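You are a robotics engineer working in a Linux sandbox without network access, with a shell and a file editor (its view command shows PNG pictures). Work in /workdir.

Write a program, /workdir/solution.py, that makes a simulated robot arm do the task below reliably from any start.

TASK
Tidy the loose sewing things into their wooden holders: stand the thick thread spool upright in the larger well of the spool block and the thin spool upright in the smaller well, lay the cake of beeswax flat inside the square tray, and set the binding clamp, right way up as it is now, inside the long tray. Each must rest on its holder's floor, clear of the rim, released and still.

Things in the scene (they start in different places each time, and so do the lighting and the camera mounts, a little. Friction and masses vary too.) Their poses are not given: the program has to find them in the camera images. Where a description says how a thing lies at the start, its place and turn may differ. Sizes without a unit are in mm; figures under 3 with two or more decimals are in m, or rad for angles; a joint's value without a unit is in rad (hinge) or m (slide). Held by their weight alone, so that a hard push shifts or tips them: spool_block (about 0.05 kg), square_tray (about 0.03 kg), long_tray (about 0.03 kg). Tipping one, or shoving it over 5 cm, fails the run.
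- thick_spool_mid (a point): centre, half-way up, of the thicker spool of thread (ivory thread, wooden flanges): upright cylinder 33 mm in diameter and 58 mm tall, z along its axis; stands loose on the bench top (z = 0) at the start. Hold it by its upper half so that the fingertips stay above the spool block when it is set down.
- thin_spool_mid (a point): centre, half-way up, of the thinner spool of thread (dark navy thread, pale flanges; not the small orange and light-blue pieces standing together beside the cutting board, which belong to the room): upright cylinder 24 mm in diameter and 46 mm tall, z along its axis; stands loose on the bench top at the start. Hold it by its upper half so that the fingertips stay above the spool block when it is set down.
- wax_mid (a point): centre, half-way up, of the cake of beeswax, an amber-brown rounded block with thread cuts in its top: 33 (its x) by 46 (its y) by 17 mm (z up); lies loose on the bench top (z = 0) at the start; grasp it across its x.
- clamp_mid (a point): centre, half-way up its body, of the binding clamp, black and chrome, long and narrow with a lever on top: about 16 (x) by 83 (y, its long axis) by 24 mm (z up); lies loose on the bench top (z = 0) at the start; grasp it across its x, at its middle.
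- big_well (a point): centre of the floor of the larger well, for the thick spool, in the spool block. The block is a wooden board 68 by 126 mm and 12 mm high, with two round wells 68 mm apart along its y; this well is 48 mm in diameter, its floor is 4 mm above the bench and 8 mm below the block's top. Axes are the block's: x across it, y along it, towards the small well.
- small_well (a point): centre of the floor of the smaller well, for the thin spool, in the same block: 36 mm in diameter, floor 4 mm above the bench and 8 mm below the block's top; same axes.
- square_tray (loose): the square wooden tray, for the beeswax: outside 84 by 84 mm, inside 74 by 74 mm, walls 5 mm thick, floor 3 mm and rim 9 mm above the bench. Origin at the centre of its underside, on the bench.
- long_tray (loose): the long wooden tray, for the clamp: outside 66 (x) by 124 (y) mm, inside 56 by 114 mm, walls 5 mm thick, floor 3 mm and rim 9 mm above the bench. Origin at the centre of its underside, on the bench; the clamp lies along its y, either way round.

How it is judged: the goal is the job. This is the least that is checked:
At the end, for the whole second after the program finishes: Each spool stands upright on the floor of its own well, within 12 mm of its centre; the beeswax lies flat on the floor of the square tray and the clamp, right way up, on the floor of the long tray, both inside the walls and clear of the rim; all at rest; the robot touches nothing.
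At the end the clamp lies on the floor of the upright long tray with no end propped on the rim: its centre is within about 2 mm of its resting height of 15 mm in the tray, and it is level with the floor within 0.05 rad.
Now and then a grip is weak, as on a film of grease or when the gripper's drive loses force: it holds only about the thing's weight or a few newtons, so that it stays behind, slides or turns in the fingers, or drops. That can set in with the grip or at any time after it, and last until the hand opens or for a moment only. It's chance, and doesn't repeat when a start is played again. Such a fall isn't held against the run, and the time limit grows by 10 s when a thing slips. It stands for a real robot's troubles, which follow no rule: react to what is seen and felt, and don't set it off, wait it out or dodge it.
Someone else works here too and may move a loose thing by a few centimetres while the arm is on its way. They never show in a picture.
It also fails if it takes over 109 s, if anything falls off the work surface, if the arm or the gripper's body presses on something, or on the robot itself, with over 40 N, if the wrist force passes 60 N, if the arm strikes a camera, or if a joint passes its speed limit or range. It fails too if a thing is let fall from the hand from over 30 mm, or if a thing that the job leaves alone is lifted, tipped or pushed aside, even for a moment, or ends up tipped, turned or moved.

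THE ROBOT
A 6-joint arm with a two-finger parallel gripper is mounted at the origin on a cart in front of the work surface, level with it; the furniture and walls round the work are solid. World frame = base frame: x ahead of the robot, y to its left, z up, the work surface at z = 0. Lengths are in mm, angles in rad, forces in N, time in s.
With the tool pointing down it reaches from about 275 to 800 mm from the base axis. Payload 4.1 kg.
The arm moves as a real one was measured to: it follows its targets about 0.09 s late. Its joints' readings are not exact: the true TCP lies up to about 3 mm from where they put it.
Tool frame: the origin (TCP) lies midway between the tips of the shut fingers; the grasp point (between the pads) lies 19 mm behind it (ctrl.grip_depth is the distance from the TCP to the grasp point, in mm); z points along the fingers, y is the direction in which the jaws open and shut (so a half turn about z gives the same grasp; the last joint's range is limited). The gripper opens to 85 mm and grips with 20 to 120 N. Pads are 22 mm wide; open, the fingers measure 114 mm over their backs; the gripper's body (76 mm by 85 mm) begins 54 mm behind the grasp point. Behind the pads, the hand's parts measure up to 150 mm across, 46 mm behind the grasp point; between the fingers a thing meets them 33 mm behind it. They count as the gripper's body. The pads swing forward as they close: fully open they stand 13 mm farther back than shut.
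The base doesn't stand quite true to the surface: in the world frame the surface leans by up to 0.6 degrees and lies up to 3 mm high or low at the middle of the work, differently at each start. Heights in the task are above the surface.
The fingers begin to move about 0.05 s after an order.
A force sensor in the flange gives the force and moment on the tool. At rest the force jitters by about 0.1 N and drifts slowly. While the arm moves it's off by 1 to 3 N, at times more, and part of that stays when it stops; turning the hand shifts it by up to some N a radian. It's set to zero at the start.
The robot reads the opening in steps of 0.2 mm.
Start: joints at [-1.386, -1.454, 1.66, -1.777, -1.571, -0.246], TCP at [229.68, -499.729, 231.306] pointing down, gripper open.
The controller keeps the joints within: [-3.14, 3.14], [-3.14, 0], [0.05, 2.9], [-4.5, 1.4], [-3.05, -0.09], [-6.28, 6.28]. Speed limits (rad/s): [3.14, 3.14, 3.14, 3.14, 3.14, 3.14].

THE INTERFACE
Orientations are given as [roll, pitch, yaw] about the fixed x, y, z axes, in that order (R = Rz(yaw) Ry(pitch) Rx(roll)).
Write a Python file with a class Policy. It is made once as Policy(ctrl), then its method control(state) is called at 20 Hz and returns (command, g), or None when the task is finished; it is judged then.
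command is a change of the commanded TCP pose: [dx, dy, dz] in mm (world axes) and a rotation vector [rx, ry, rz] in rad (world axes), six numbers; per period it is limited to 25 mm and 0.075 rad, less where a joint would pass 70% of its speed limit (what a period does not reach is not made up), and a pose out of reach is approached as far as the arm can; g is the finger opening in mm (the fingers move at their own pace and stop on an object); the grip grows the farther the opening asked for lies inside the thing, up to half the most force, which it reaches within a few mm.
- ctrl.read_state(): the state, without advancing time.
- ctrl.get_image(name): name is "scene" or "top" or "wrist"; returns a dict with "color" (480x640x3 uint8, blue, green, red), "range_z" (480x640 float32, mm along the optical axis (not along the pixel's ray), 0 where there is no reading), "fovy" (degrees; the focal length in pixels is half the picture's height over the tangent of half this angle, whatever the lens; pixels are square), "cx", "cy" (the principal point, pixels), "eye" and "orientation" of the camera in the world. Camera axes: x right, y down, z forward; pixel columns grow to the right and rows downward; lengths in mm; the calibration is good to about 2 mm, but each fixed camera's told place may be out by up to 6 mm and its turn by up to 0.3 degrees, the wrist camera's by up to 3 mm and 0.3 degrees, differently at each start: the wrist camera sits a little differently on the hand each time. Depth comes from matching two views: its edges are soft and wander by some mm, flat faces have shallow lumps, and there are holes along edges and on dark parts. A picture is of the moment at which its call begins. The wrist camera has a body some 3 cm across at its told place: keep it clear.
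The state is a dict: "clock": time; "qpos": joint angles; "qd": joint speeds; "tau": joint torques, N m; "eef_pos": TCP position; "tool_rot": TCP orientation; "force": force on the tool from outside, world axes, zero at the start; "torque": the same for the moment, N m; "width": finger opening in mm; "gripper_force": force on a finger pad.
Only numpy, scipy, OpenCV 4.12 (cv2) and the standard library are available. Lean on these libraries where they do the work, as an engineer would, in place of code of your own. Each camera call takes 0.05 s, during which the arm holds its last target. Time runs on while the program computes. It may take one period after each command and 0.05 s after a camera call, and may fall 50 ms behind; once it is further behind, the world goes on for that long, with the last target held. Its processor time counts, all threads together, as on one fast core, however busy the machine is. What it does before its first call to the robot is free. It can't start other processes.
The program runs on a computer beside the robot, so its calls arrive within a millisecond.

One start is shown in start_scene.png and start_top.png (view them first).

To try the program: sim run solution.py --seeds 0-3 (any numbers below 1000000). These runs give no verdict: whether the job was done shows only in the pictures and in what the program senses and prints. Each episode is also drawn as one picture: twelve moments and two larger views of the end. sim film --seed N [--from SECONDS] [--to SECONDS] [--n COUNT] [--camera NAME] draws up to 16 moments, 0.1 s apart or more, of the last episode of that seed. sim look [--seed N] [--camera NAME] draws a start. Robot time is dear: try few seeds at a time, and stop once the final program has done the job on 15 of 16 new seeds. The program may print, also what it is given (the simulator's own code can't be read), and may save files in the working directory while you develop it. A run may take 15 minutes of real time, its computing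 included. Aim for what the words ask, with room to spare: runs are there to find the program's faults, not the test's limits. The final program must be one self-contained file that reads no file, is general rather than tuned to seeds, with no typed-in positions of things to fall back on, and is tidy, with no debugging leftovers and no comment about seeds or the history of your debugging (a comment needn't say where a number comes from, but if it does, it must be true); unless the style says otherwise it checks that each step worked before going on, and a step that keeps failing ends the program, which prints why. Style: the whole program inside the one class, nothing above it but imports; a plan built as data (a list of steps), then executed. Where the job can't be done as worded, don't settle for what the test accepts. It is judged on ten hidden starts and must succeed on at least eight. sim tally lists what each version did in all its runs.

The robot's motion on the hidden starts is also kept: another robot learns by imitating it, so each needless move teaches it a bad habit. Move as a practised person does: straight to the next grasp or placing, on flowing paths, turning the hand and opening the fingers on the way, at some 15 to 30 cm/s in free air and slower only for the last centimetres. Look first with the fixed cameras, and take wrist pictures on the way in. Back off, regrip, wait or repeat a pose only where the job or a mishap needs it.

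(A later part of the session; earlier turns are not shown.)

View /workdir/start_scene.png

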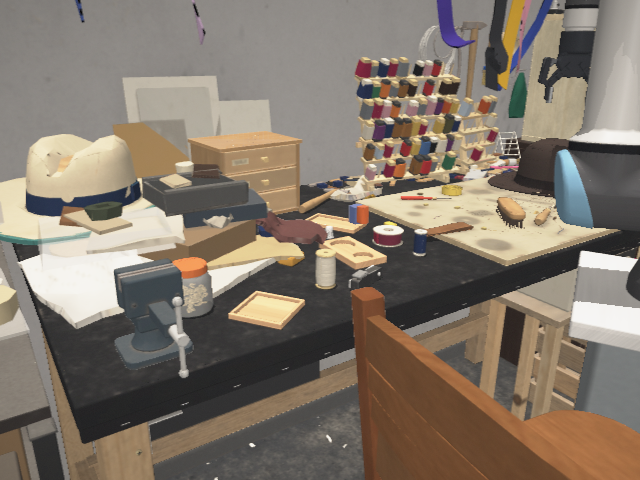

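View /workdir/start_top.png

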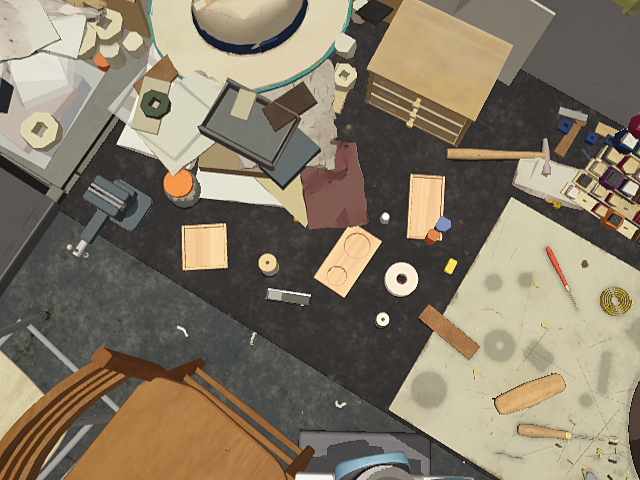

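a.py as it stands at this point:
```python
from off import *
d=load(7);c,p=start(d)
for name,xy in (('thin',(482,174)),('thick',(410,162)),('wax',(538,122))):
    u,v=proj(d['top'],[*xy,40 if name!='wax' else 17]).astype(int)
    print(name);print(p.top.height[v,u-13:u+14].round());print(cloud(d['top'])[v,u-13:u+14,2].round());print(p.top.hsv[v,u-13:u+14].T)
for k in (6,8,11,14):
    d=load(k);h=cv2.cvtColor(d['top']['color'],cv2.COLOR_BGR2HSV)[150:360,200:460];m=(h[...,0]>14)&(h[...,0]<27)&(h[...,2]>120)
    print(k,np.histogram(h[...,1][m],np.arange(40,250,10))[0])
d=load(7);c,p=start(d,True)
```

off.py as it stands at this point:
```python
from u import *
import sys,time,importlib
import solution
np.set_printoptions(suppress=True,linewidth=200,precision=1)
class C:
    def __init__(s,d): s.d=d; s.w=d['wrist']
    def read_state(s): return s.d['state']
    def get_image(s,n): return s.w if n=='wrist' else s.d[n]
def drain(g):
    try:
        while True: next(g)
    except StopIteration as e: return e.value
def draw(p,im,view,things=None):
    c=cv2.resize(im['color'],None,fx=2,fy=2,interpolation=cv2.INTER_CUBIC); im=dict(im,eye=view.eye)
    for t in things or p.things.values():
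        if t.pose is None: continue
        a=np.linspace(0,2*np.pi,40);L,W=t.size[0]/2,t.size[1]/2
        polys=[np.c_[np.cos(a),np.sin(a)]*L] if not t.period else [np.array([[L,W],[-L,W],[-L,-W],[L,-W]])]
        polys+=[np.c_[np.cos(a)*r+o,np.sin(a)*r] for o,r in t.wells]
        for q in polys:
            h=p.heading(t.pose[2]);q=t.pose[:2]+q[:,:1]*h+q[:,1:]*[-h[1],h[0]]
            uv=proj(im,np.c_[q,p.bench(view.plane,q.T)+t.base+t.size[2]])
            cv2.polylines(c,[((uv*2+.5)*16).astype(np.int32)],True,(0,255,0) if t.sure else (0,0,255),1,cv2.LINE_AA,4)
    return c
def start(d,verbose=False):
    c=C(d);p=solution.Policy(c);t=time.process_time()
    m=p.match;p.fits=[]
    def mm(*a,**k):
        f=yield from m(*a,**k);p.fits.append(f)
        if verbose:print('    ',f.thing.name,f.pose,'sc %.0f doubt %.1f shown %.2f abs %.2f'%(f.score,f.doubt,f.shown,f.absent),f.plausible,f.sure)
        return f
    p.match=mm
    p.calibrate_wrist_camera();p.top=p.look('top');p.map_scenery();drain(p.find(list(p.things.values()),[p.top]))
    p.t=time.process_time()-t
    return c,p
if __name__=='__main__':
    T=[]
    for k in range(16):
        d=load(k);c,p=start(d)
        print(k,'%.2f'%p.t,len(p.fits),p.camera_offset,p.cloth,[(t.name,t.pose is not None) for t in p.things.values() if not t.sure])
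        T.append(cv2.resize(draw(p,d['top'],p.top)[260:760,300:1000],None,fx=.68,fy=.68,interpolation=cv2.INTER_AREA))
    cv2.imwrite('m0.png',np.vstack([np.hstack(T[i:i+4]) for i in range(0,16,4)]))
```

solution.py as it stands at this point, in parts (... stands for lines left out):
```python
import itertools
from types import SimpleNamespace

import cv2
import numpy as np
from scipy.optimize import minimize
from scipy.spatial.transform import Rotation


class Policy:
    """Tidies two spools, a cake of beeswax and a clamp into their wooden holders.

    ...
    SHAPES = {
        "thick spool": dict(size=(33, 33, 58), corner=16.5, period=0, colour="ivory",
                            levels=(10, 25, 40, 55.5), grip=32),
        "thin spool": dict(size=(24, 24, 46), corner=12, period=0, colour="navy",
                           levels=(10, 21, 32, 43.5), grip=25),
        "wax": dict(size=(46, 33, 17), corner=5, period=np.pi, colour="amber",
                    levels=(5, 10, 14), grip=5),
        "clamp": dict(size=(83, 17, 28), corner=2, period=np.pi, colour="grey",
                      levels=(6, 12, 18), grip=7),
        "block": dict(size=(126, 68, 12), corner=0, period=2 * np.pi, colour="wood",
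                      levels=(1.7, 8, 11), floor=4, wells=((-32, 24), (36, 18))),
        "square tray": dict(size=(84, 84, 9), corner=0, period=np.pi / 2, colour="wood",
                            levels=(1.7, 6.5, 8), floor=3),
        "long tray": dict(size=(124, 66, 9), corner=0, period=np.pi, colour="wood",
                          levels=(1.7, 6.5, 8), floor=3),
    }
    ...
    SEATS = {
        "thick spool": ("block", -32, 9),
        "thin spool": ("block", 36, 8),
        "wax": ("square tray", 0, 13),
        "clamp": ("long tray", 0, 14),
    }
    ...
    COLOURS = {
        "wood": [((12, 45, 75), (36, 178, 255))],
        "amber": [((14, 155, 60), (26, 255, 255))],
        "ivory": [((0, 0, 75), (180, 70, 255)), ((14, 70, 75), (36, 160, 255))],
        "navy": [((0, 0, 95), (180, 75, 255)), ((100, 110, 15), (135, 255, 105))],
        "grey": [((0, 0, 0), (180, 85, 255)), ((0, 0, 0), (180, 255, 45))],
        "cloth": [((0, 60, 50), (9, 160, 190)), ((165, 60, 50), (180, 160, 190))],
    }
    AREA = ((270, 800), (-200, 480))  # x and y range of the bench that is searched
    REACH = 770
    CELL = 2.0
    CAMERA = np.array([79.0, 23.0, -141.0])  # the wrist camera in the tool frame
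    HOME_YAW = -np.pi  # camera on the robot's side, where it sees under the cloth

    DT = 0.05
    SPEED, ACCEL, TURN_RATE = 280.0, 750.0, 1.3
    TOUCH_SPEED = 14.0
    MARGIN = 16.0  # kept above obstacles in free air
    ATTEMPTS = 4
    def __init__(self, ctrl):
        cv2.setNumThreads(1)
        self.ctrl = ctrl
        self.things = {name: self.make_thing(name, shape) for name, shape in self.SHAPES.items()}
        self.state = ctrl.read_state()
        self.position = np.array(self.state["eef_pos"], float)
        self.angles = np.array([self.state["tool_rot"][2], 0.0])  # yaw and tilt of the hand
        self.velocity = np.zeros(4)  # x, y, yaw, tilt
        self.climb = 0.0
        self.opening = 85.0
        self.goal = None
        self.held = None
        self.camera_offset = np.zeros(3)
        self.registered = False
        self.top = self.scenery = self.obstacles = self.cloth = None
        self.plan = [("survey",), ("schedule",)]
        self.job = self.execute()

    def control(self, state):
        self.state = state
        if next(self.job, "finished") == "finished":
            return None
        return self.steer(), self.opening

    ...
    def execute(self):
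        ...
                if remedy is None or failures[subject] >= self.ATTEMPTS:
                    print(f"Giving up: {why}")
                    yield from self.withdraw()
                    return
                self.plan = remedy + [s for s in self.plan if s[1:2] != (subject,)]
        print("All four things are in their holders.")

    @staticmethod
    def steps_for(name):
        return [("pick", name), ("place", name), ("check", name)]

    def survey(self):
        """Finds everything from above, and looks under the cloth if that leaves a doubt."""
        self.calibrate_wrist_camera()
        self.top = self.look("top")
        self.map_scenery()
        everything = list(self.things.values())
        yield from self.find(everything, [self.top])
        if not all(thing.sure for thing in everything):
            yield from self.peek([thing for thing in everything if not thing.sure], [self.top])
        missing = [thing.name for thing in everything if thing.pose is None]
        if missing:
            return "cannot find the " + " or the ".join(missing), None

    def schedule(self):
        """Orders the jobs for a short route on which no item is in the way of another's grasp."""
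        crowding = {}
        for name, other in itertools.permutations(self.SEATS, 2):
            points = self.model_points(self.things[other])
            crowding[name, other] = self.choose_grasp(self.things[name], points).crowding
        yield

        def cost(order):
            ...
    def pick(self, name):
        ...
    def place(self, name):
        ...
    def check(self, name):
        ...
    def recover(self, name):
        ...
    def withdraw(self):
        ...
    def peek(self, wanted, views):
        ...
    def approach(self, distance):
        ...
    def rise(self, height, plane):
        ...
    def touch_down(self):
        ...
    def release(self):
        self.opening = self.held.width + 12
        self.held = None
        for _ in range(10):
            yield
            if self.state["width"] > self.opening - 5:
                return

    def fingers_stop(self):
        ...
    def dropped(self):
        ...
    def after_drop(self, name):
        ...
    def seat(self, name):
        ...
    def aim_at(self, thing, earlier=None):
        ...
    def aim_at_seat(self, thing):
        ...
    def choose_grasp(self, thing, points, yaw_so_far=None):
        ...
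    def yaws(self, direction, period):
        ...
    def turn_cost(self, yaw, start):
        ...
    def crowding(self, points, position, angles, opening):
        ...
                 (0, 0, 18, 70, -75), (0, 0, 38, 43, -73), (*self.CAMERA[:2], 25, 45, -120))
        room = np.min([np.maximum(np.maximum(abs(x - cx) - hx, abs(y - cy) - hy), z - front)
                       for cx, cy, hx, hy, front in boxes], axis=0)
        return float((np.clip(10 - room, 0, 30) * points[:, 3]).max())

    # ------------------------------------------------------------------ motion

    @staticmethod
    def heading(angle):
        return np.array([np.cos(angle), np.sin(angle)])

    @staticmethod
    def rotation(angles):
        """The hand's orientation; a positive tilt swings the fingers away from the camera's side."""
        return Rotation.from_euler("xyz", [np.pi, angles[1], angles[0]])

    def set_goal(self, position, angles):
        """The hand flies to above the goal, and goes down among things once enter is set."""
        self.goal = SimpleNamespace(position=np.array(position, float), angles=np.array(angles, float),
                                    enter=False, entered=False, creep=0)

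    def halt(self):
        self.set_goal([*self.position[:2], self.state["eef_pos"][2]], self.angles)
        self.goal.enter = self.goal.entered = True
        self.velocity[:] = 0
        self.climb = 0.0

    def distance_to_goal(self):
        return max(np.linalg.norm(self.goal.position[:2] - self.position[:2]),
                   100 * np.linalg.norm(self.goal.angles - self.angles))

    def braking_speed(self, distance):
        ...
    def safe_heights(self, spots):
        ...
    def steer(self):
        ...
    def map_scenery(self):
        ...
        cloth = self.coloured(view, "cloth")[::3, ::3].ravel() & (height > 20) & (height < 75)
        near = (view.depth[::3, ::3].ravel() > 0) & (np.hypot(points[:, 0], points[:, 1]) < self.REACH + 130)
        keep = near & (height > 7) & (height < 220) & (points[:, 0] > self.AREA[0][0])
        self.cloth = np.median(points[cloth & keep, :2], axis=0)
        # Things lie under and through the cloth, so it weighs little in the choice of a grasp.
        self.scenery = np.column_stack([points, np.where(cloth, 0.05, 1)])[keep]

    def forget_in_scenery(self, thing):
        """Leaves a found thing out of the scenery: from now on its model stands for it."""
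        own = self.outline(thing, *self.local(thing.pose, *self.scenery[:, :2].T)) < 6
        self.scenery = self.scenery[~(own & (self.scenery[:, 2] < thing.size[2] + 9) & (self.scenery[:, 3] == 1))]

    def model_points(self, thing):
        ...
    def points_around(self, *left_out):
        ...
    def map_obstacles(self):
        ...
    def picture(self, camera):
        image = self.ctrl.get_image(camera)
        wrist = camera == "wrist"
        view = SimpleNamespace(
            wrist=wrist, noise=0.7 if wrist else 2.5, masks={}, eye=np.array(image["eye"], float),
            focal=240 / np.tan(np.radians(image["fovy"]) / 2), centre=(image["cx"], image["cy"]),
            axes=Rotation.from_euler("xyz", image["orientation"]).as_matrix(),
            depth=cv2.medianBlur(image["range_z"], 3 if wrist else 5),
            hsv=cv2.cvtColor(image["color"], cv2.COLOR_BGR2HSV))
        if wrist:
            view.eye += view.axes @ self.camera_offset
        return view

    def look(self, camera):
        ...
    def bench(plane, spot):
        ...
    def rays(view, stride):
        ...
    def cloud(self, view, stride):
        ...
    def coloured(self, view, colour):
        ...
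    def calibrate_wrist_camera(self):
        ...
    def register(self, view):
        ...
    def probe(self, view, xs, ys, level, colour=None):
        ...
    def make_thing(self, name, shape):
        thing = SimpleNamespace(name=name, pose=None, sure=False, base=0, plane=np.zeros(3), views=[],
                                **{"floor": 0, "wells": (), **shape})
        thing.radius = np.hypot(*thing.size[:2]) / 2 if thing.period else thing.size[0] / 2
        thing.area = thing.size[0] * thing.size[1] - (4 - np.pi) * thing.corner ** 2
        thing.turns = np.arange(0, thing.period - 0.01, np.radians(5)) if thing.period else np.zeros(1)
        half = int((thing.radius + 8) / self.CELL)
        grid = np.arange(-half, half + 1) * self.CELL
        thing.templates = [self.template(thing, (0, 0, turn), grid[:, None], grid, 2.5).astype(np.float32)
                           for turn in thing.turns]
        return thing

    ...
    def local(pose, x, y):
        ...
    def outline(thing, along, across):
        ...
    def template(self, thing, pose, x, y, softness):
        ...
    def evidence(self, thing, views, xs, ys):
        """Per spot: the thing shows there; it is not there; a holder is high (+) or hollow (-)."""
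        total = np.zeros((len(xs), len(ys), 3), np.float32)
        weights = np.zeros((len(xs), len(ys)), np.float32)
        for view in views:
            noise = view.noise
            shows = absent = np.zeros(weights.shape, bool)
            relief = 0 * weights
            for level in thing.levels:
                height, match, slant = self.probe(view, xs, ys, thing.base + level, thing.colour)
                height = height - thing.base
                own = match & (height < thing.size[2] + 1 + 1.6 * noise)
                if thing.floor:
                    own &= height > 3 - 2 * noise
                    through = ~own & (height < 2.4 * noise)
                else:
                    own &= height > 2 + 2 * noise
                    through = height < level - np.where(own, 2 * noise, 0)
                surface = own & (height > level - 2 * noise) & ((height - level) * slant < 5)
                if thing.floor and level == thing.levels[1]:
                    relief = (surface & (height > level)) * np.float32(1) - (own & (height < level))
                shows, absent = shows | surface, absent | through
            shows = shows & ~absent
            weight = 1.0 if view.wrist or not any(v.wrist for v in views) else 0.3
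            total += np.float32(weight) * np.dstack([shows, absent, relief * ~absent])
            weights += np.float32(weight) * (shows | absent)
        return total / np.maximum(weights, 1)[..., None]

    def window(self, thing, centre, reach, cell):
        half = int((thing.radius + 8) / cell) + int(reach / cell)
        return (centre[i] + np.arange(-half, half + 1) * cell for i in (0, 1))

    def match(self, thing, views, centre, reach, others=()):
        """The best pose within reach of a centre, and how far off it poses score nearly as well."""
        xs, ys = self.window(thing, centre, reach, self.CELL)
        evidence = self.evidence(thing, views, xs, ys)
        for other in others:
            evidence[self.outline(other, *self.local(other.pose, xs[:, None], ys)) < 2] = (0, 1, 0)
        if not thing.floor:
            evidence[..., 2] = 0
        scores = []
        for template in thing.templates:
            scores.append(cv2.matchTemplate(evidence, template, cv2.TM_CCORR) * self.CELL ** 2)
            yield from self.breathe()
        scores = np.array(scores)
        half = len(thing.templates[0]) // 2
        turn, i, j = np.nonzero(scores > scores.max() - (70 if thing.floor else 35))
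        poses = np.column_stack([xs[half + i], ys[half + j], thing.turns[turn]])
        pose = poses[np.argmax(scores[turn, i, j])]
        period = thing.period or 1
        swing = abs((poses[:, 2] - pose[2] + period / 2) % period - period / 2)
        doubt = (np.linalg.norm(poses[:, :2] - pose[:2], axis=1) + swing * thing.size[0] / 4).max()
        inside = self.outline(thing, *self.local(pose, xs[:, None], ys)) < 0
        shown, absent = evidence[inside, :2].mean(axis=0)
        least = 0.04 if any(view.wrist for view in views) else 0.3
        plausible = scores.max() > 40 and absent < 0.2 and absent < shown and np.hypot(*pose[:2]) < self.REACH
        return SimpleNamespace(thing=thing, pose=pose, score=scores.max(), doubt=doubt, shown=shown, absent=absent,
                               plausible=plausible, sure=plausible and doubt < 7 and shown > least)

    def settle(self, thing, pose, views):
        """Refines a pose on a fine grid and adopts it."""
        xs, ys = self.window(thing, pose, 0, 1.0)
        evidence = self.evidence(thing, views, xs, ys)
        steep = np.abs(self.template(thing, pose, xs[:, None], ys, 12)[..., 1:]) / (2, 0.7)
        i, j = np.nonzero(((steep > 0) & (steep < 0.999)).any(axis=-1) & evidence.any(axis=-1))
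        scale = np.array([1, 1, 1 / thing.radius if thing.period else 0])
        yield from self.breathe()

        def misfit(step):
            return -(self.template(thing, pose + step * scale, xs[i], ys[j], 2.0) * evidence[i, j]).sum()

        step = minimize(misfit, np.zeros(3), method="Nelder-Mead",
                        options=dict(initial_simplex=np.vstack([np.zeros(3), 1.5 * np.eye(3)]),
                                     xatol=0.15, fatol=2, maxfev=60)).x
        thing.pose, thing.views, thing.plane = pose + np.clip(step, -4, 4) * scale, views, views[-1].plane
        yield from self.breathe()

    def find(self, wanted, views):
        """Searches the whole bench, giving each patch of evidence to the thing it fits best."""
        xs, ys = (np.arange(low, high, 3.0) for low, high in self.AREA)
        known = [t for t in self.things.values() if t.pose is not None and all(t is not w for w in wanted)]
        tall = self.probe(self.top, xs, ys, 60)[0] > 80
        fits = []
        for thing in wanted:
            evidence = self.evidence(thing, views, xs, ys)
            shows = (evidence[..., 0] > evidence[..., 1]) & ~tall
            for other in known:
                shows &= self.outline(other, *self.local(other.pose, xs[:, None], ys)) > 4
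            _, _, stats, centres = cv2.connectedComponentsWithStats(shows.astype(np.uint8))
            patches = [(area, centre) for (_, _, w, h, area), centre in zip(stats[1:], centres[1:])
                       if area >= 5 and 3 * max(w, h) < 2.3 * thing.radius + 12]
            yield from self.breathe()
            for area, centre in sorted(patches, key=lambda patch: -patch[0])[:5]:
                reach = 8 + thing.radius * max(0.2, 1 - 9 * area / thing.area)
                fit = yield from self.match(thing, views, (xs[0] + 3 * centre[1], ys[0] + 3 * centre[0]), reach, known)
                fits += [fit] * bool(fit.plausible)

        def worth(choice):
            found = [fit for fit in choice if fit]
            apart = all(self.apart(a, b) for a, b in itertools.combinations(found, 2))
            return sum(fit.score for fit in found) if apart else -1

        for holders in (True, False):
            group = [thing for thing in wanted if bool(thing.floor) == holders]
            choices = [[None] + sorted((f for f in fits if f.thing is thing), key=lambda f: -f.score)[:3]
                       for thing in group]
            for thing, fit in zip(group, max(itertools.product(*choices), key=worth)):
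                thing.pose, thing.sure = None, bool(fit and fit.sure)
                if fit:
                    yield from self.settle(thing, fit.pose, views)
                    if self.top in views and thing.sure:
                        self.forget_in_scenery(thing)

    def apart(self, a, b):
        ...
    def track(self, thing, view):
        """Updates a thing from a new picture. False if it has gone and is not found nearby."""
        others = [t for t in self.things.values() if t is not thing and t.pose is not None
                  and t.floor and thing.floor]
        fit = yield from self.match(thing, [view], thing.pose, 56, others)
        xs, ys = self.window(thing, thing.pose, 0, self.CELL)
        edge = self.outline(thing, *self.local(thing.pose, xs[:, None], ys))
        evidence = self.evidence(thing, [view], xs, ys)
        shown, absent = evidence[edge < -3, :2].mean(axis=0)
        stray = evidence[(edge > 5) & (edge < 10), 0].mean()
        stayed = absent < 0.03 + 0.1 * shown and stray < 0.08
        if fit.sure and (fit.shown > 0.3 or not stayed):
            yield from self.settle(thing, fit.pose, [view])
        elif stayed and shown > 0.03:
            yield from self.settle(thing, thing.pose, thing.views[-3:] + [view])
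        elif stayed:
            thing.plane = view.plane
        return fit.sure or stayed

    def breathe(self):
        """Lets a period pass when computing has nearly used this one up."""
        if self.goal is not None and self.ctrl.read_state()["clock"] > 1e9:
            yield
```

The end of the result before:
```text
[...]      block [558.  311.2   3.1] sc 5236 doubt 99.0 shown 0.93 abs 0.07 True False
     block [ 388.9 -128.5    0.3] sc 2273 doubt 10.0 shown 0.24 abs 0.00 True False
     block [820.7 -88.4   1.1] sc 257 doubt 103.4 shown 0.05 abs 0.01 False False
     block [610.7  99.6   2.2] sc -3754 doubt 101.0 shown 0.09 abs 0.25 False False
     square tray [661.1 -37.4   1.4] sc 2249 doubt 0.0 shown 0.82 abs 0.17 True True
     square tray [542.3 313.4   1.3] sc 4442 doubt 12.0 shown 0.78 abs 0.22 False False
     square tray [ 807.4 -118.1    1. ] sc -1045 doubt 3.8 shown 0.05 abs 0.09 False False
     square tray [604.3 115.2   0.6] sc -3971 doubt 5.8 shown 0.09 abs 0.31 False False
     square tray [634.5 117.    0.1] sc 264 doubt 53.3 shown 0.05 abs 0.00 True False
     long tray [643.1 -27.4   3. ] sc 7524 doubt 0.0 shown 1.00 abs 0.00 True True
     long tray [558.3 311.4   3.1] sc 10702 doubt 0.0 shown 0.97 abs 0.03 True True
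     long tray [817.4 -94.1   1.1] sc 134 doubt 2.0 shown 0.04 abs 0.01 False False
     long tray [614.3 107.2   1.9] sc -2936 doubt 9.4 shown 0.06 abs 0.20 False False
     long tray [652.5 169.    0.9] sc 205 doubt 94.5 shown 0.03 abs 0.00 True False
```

```bash
cd /workdir; python3 - <<'E'
s=open('solution.py').read()
def rep(a,b):
    global s
    assert s.count(a)==1,(s.count(a),a); s=s.replace(a,b)
rep("import itertools\n","import itertools\nimport time\n")
rep("from scipy.optimize","from scipy import fft\nfrom scipy.optimize")
rep("wrist=wrist, noise=0.7 if wrist else 2.5, masks={}, eye=np.array(image[\"eye\"], float),",
    "wrist=wrist, noise=0.7 if wrist else 2.5, blur=0.1 if wrist else 0.45,\n            masks={}, eye=np.array(image[\"eye\"], float),")
rep("""            noise = view.noise
""","""            noise = view.noise
""")
rep("""                own = match & (height < thing.size[2] + 1 + 1.6 * noise)
                if thing.floor:
                    own &= height > 3 - 2 * noise
                    through = ~own & (height < 2.4 * noise)
                else:
                    own &= height > 2 + 2 * noise
                    through = height < level - np.where(own, 2 * noise, 0)
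                surface = own & (height > level - 2 * noise) & ((height - level) * slant < 5)
""","""                own = match & (height < thing.size[2] + 1 + 1.6 * noise)
                slack = max(2 * noise, view.blur * level)
                if thing.floor:
                    own &= height > 3 - 2 * noise
                    through = ~own & (height < 2.4 * noise)
                else:
                    own &= height > 2 + 2 * noise
                    through = (height < level - slack) | (~own & (height < level - slack / 2))
                surface = own & (height > level - slack) & ((height - level) * slant < 5)
""")
rep("""        half = int((thing.radius + 8) / self.CELL)
        grid = np.arange(-half, half + 1) * self.CELL
        thing.templates = [self.template(thing, (0, 0, turn), grid[:, None], grid, 2.5).astype(np.float32)
                           for turn in thing.turns]
""","""        thing.reach = max(thing.radius, 56)
        cells = fft.next_fast_len(int(2 * (thing.radius + 8 + thing.reach) / self.CELL), real=True)
        grid = fft.fftfreq(cells) * cells * self.CELL
        templates = np.array([self.template(thing, (0, 0, turn), grid[:, None], grid, 2.5) for turn in thing.turns])
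        thing.cells = cells
        thing.spectra = fft.rfft2(templates.transpose(3, 0, 1, 2).astype(np.float32)).conj()
""")
a=s.index("    def window(");b=s.index("        period = thing.period or 1")
s=s[:a]+'''    @staticmethod
    def window(centre, cells, cell):
        return (centre[i] + (np.arange(cells) - cells // 2) * cell for i in (0, 1))

    def match(self, thing, views, centre, others=()):
        """The best pose round a centre, and how far from it other poses score nearly as well."""
        xs, ys = self.window(centre, thing.cells, self.CELL)
        evidence = self.evidence(thing, views, xs, ys)
        for other in others:
            evidence[self.outline(other, *self.local(other.pose, xs[:, None], ys)) < 2] = (0, 1, 0)
        yield from self.breathe()
        spectrum = fft.rfft2(evidence.transpose(2, 0, 1))
        product = sum(spectrum[k] * thing.spectra[k] for k in range(3 if thing.floor else 2))
        edge = int((thing.radius + 8) / self.CELL)
        scores = fft.irfft2(product, evidence.shape[:2])[:, edge:-edge, edge:-edge] * self.CELL ** 2
        yield from self.breathe()
        turn, i, j = np.nonzero(scores > scores.max() - (70 if thing.floor else 35))
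        poses = np.column_stack([xs[edge + i], ys[edge + j], thing.turns[turn]])
        pose = poses[np.argmax(scores[turn, i, j])]
'''+s[b:]
rep("plausible = scores.max() > 40 and absent < 0.2 and absent < shown and np.hypot(*pose[:2]) < self.REACH",
    "plausible = scores.max() > 40 and absent < min(0.25, shown) and self.in_the_open(*pose[:2])")
rep("xs, ys = self.window(thing, pose, 0, 1.0)","xs, ys = self.window(pose, int(2 * thing.radius + 12), 1.0)")
rep("        tall = self.probe(self.top, xs, ys, 60)[0] > 80\n","        open_bench = self.in_the_open(xs[:, None], ys)\n")
rep("& ~tall","& open_bench")
rep("""                reach = 8 + thing.radius * max(0.2, 1 - 9 * area / thing.area)
""","")
rep("centre[0]), reach, known)","centre[0]), known)")
rep("thing.pose, 56, others)","thing.pose, others)")
rep("self.window(thing, thing.pose, 0, self.CELL)","self.window(thing.pose, int(thing.radius + 12), self.CELL)")
rep("""        if self.goal is not None and self.ctrl.read_state()["clock"] > 1e9:""","""        if time.process_time() - self.period_began > 0.022:""")
rep("""        self.state = state
""","""        self.state, self.period_began = state, time.process_time()
""")
rep("""        self.held = None
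        self.camera_offset""","""        self.held = None
        self.period_began = time.process_time()
        self.camera_offset""")
rep("""        image = self.ctrl.get_image(camera)
""","""        image = self.ctrl.get_image(camera)
        self.period_began = time.process_time()
""")
rep("self.top = self.scenery = self.obstacles = self.cloth = None","self.top = self.scenery = self.obstacles = self.cloth = self.open_bench = None")
rep('''    def forget_in_scenery(''','''    def map_open_bench(self):
        """Marks where a loose thing can lie: within reach, off the stacks and the cutting board."""
        xs, ys = (np.arange(low, high, 4.0) for low, high in self.AREA)

        def grown(mask, radius, operation=cv2.MORPH_DILATE):
            disc = cv2.getStructuringElement(cv2.MORPH_ELLIPSE, (radius // 2 | 1,) * 2)
            return cv2.morphologyEx(mask.astype(np.uint8), operation, disc, borderValue=0) > 0

        height = self.probe(self.top, xs, ys, 10)[0]
        board = grown(grown((height > 5) & (height < 35), 6, cv2.MORPH_CLOSE), 50, cv2.MORPH_OPEN)
        stacks = self.probe(self.top, xs, ys, 80)[0] > 75
        self.open_bench = (~grown(board, 20) & ~grown(stacks, 16) & ~(height < -30)
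                           & (np.hypot(xs[:, None], ys) < self.REACH))

    def in_the_open(self, x, y):
        (x0, x1), (y0, y1) = self.AREA
        i, j = (np.clip(x, x0, x1 - 1) - x0) // 4, (np.clip(y, y0, y1 - 1) - y0) // 4
        return self.open_bench[i.astype(int), j.astype(int)] & (x > x0) & (y > y0) & (y < y1)

    def forget_in_scenery(''')
rep("        self.map_scenery()\n","        self.map_scenery()\n        self.map_open_bench()\n")
rep("AREA = ((270, 800), (-200, 480))","AREA = ((270, 800), (-260, 480))")
open('solution.py','w').write(s)
E
sed -i 's/p.map_scenery();/p.map_scenery();p.map_open_bench();/' off.py; OPENBLAS_NUM_THREADS=1 python3 off.py
```

View /workdir/m0.png

```text
0 0.36 28 [-0.7 -2.4 -0.8] [660.6  95.7] []
1 0.36 31 [ 0.  -0.5 -0.2] [654.3  91.6] [('block', True)]
2 0.29 30 [-0.2 -2.8 -0.9] [662.4  94.9] []
3 0.31 30 [ 2.1 -1.9 -0.6] [654.9  99.1] []
4 0.35 30 [ 0.3 -0.5 -0.2] [648.8  97. ] [('square tray', True)]
5 0.35 31 [-0.7  1.4  0.5] [654.3  94. ] [('long tray', True)]
6 0.31 29 [-0.8 -0.7 -0.2] [651.8  92.3] [('block', True)]
7 0.32 29 [ 1.  -0.8 -0.2] [654.4  96.5] [('wax', False), ('square tray', True)]
8 0.37 30 [ 1.1 -1.4 -0.5] [653.6  92.9] [('square tray', True)]
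9 0.39 30 [-0.9 -0.8 -0.3] [662.3  99.1] []
10 0.38 30 [ 2.1 -1.9 -0.6] [654.9  99.1] []
11 0.30 30 [2.4 1.3 0.4] [648.9 101.4] [('wax', False)]
12 0.37 27 [-0.   1.9  0.6] [653.5  94.1] [('block', False)]
13 0.37 28 [ 1.4 -2.5 -0.8] [649.3  89.6] [('square tray', False)]
14 0.34 30 [-0.5 -2.  -0.7] [659.   99.2] [('long tray', True)]
15 0.29 28 [1.4 0.5 0.2] [652.9 103.5] [('wax', False), ('block', True)]
```

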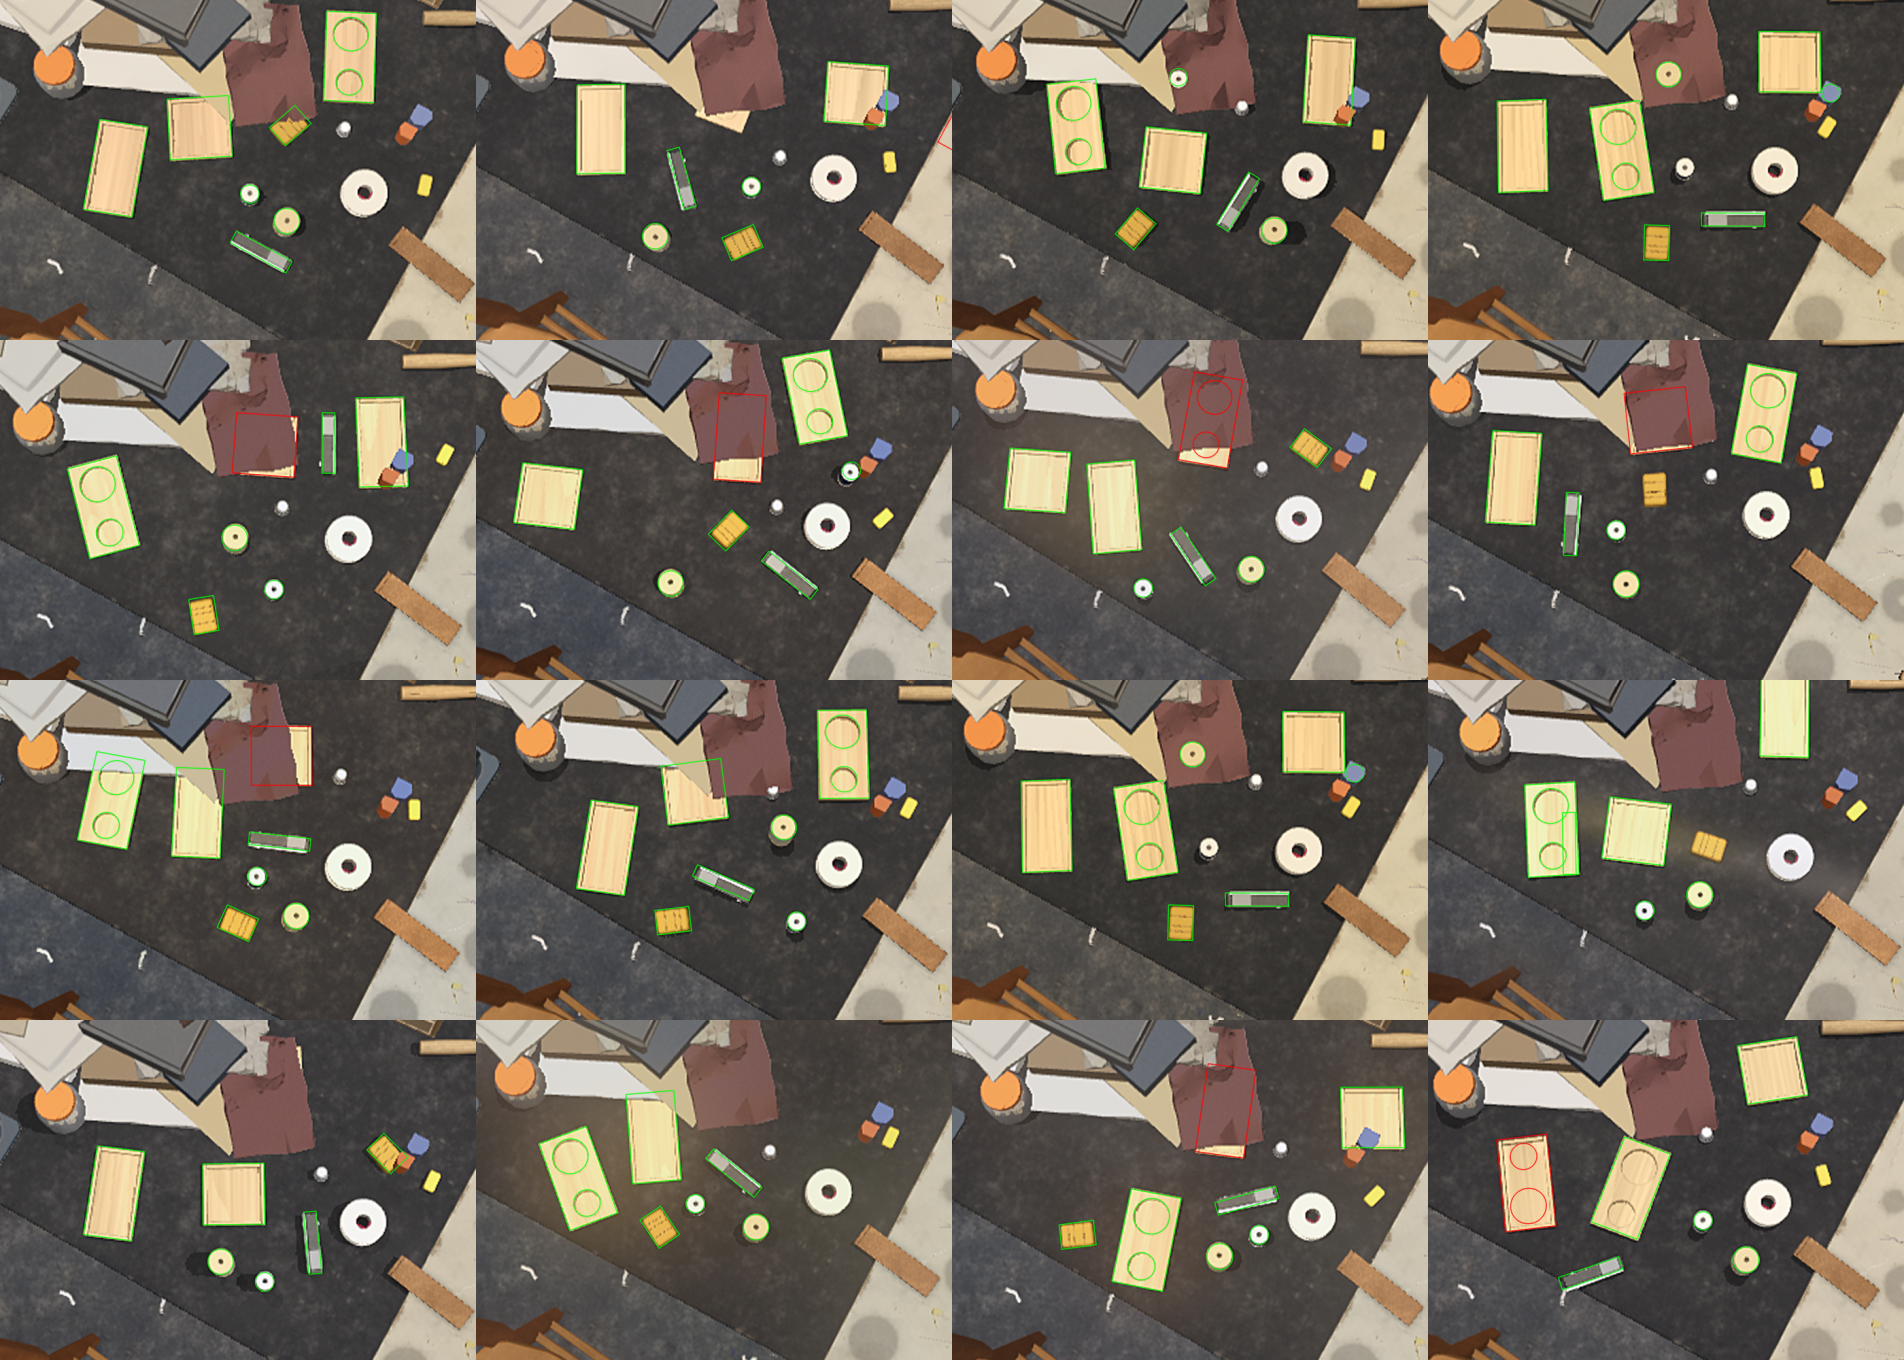

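```bash
cd /workdir; cat > a.py <<'E'
from off import *
T=[]
for k,name in ((7,'wax'),(15,'block'),(3,'thin spool'),(1,'block'),(11,'clamp'),(11,'wax')):
    d=load(k);c,p=start(d);t=p.things[name]
    for f in p.fits:
        if f.thing is t:print(k,'    ',f.thing.name,f.pose,'sc %.0f doubt %.1f shown %.2f abs %.2f'%(f.score,f.doubt,f.shown,f.absent),f.plausible,f.sure)
    xs,ys=np.arange(270,800,.85),np.arange(-260,480,.85)
    e=p.evidence(t,[p.top],xs,ys);I=np.dstack([(e[...,2]>0)*200+e[...,1]*60,e[...,0]*255,~p.in_the_open(xs[:,None],ys)*120]).clip(0,255).astype('u1')
    T.append(I[::-1,::-1])
cv2.imwrite('m0.png',np.vstack([np.hstack(T[i:i+2]) for i in (0,2,4)]))
E
OPENBLAS_NUM_THREADS=1 python3 a.py
```

View /workdir/m0.png

```text
7      wax [539.1 121.1   0. ] sc 200 doubt 4.8 shown 0.68 abs 0.32 False False
15      block [535.1 305.7   0.1] sc 5115 doubt 99.0 shown 0.93 abs 0.07 True False
15      block [686.9 -29.6   1. ] sc -1339 doubt 107.9 shown 0.65 abs 0.35 False False
15      block [822.1 -76.2   1.1] sc 237 doubt 107.9 shown 0.03 abs 0.00 False False
15      block [ 462.5 -149.1    2.6] sc 918 doubt 99.0 shown 0.12 abs 0.00 False False
15      block [303.5 -59.8   2.6] sc 3280 doubt 2.0 shown 0.35 abs 0.00 False False
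3      thin spool [594.4 -91.2   0. ] sc 264 doubt 2.0 shown 0.94 abs 0.06 True True
3      thin spool [498.2 101.3   0. ] sc 147 doubt 2.0 shown 0.82 abs 0.18 True True
3      thin spool [430.6  59.9   0. ] sc -83 doubt 2.8 shown 0.63 abs 0.37 False False
3      thin spool [613.5 120.5   0. ] sc 83 doubt 10.0 shown 0.22 abs 0.00 True False
1      block [574.4 285.4   0. ] sc 5922 doubt 101.0 shown 0.99 abs 0.01 True False
1      block [620.2 -72.1   5.1] sc -39 doubt 8.3 shown 0.63 abs 0.28 False False
1      block [ 590.4 -236.2    2.6] sc 8227 doubt 101.0 shown 0.97 abs 0.00 True False
1      block [637.8 102.9   2.8] sc 1238 doubt 7.2 shown 0.12 abs 0.00 True False
1      block [495.8  11.9   4.8] sc -11260 doubt 99.0 shown 0.00 abs 0.66 False False
11      clamp [511.2 277.3   0. ] sc 507 doubt 2.0 shown 0.87 abs 0.13 True True
11      clamp [508.3 -27.1   0.3] sc -613 doubt 47.4 shown 0.66 abs 0.33 False False
11      clamp [ 667.8 -287.7    1.3] sc 496 doubt 6.3 shown 0.92 abs 0.04 False False
11      clamp [ 667.6 -289.6    1.3] sc 493 doubt 12.6 shown 0.92 abs 0.03 False False
11      clamp [249.6 -38.1   1. ] sc 376 doubt 1.8 shown 0.99 abs 0.01 False False
11      wax [511.1  92.6   1.2] sc -186 doubt 2.0 shown 0.25 abs 0.18 False False
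11      wax [510.8  93.    1.2] sc -176 doubt 3.0 shown 0.26 abs 0.17 False False
11      wax [509.5  92.    1.2] sc -226 doubt 3.0 shown 0.27 abs 0.20 False False
```

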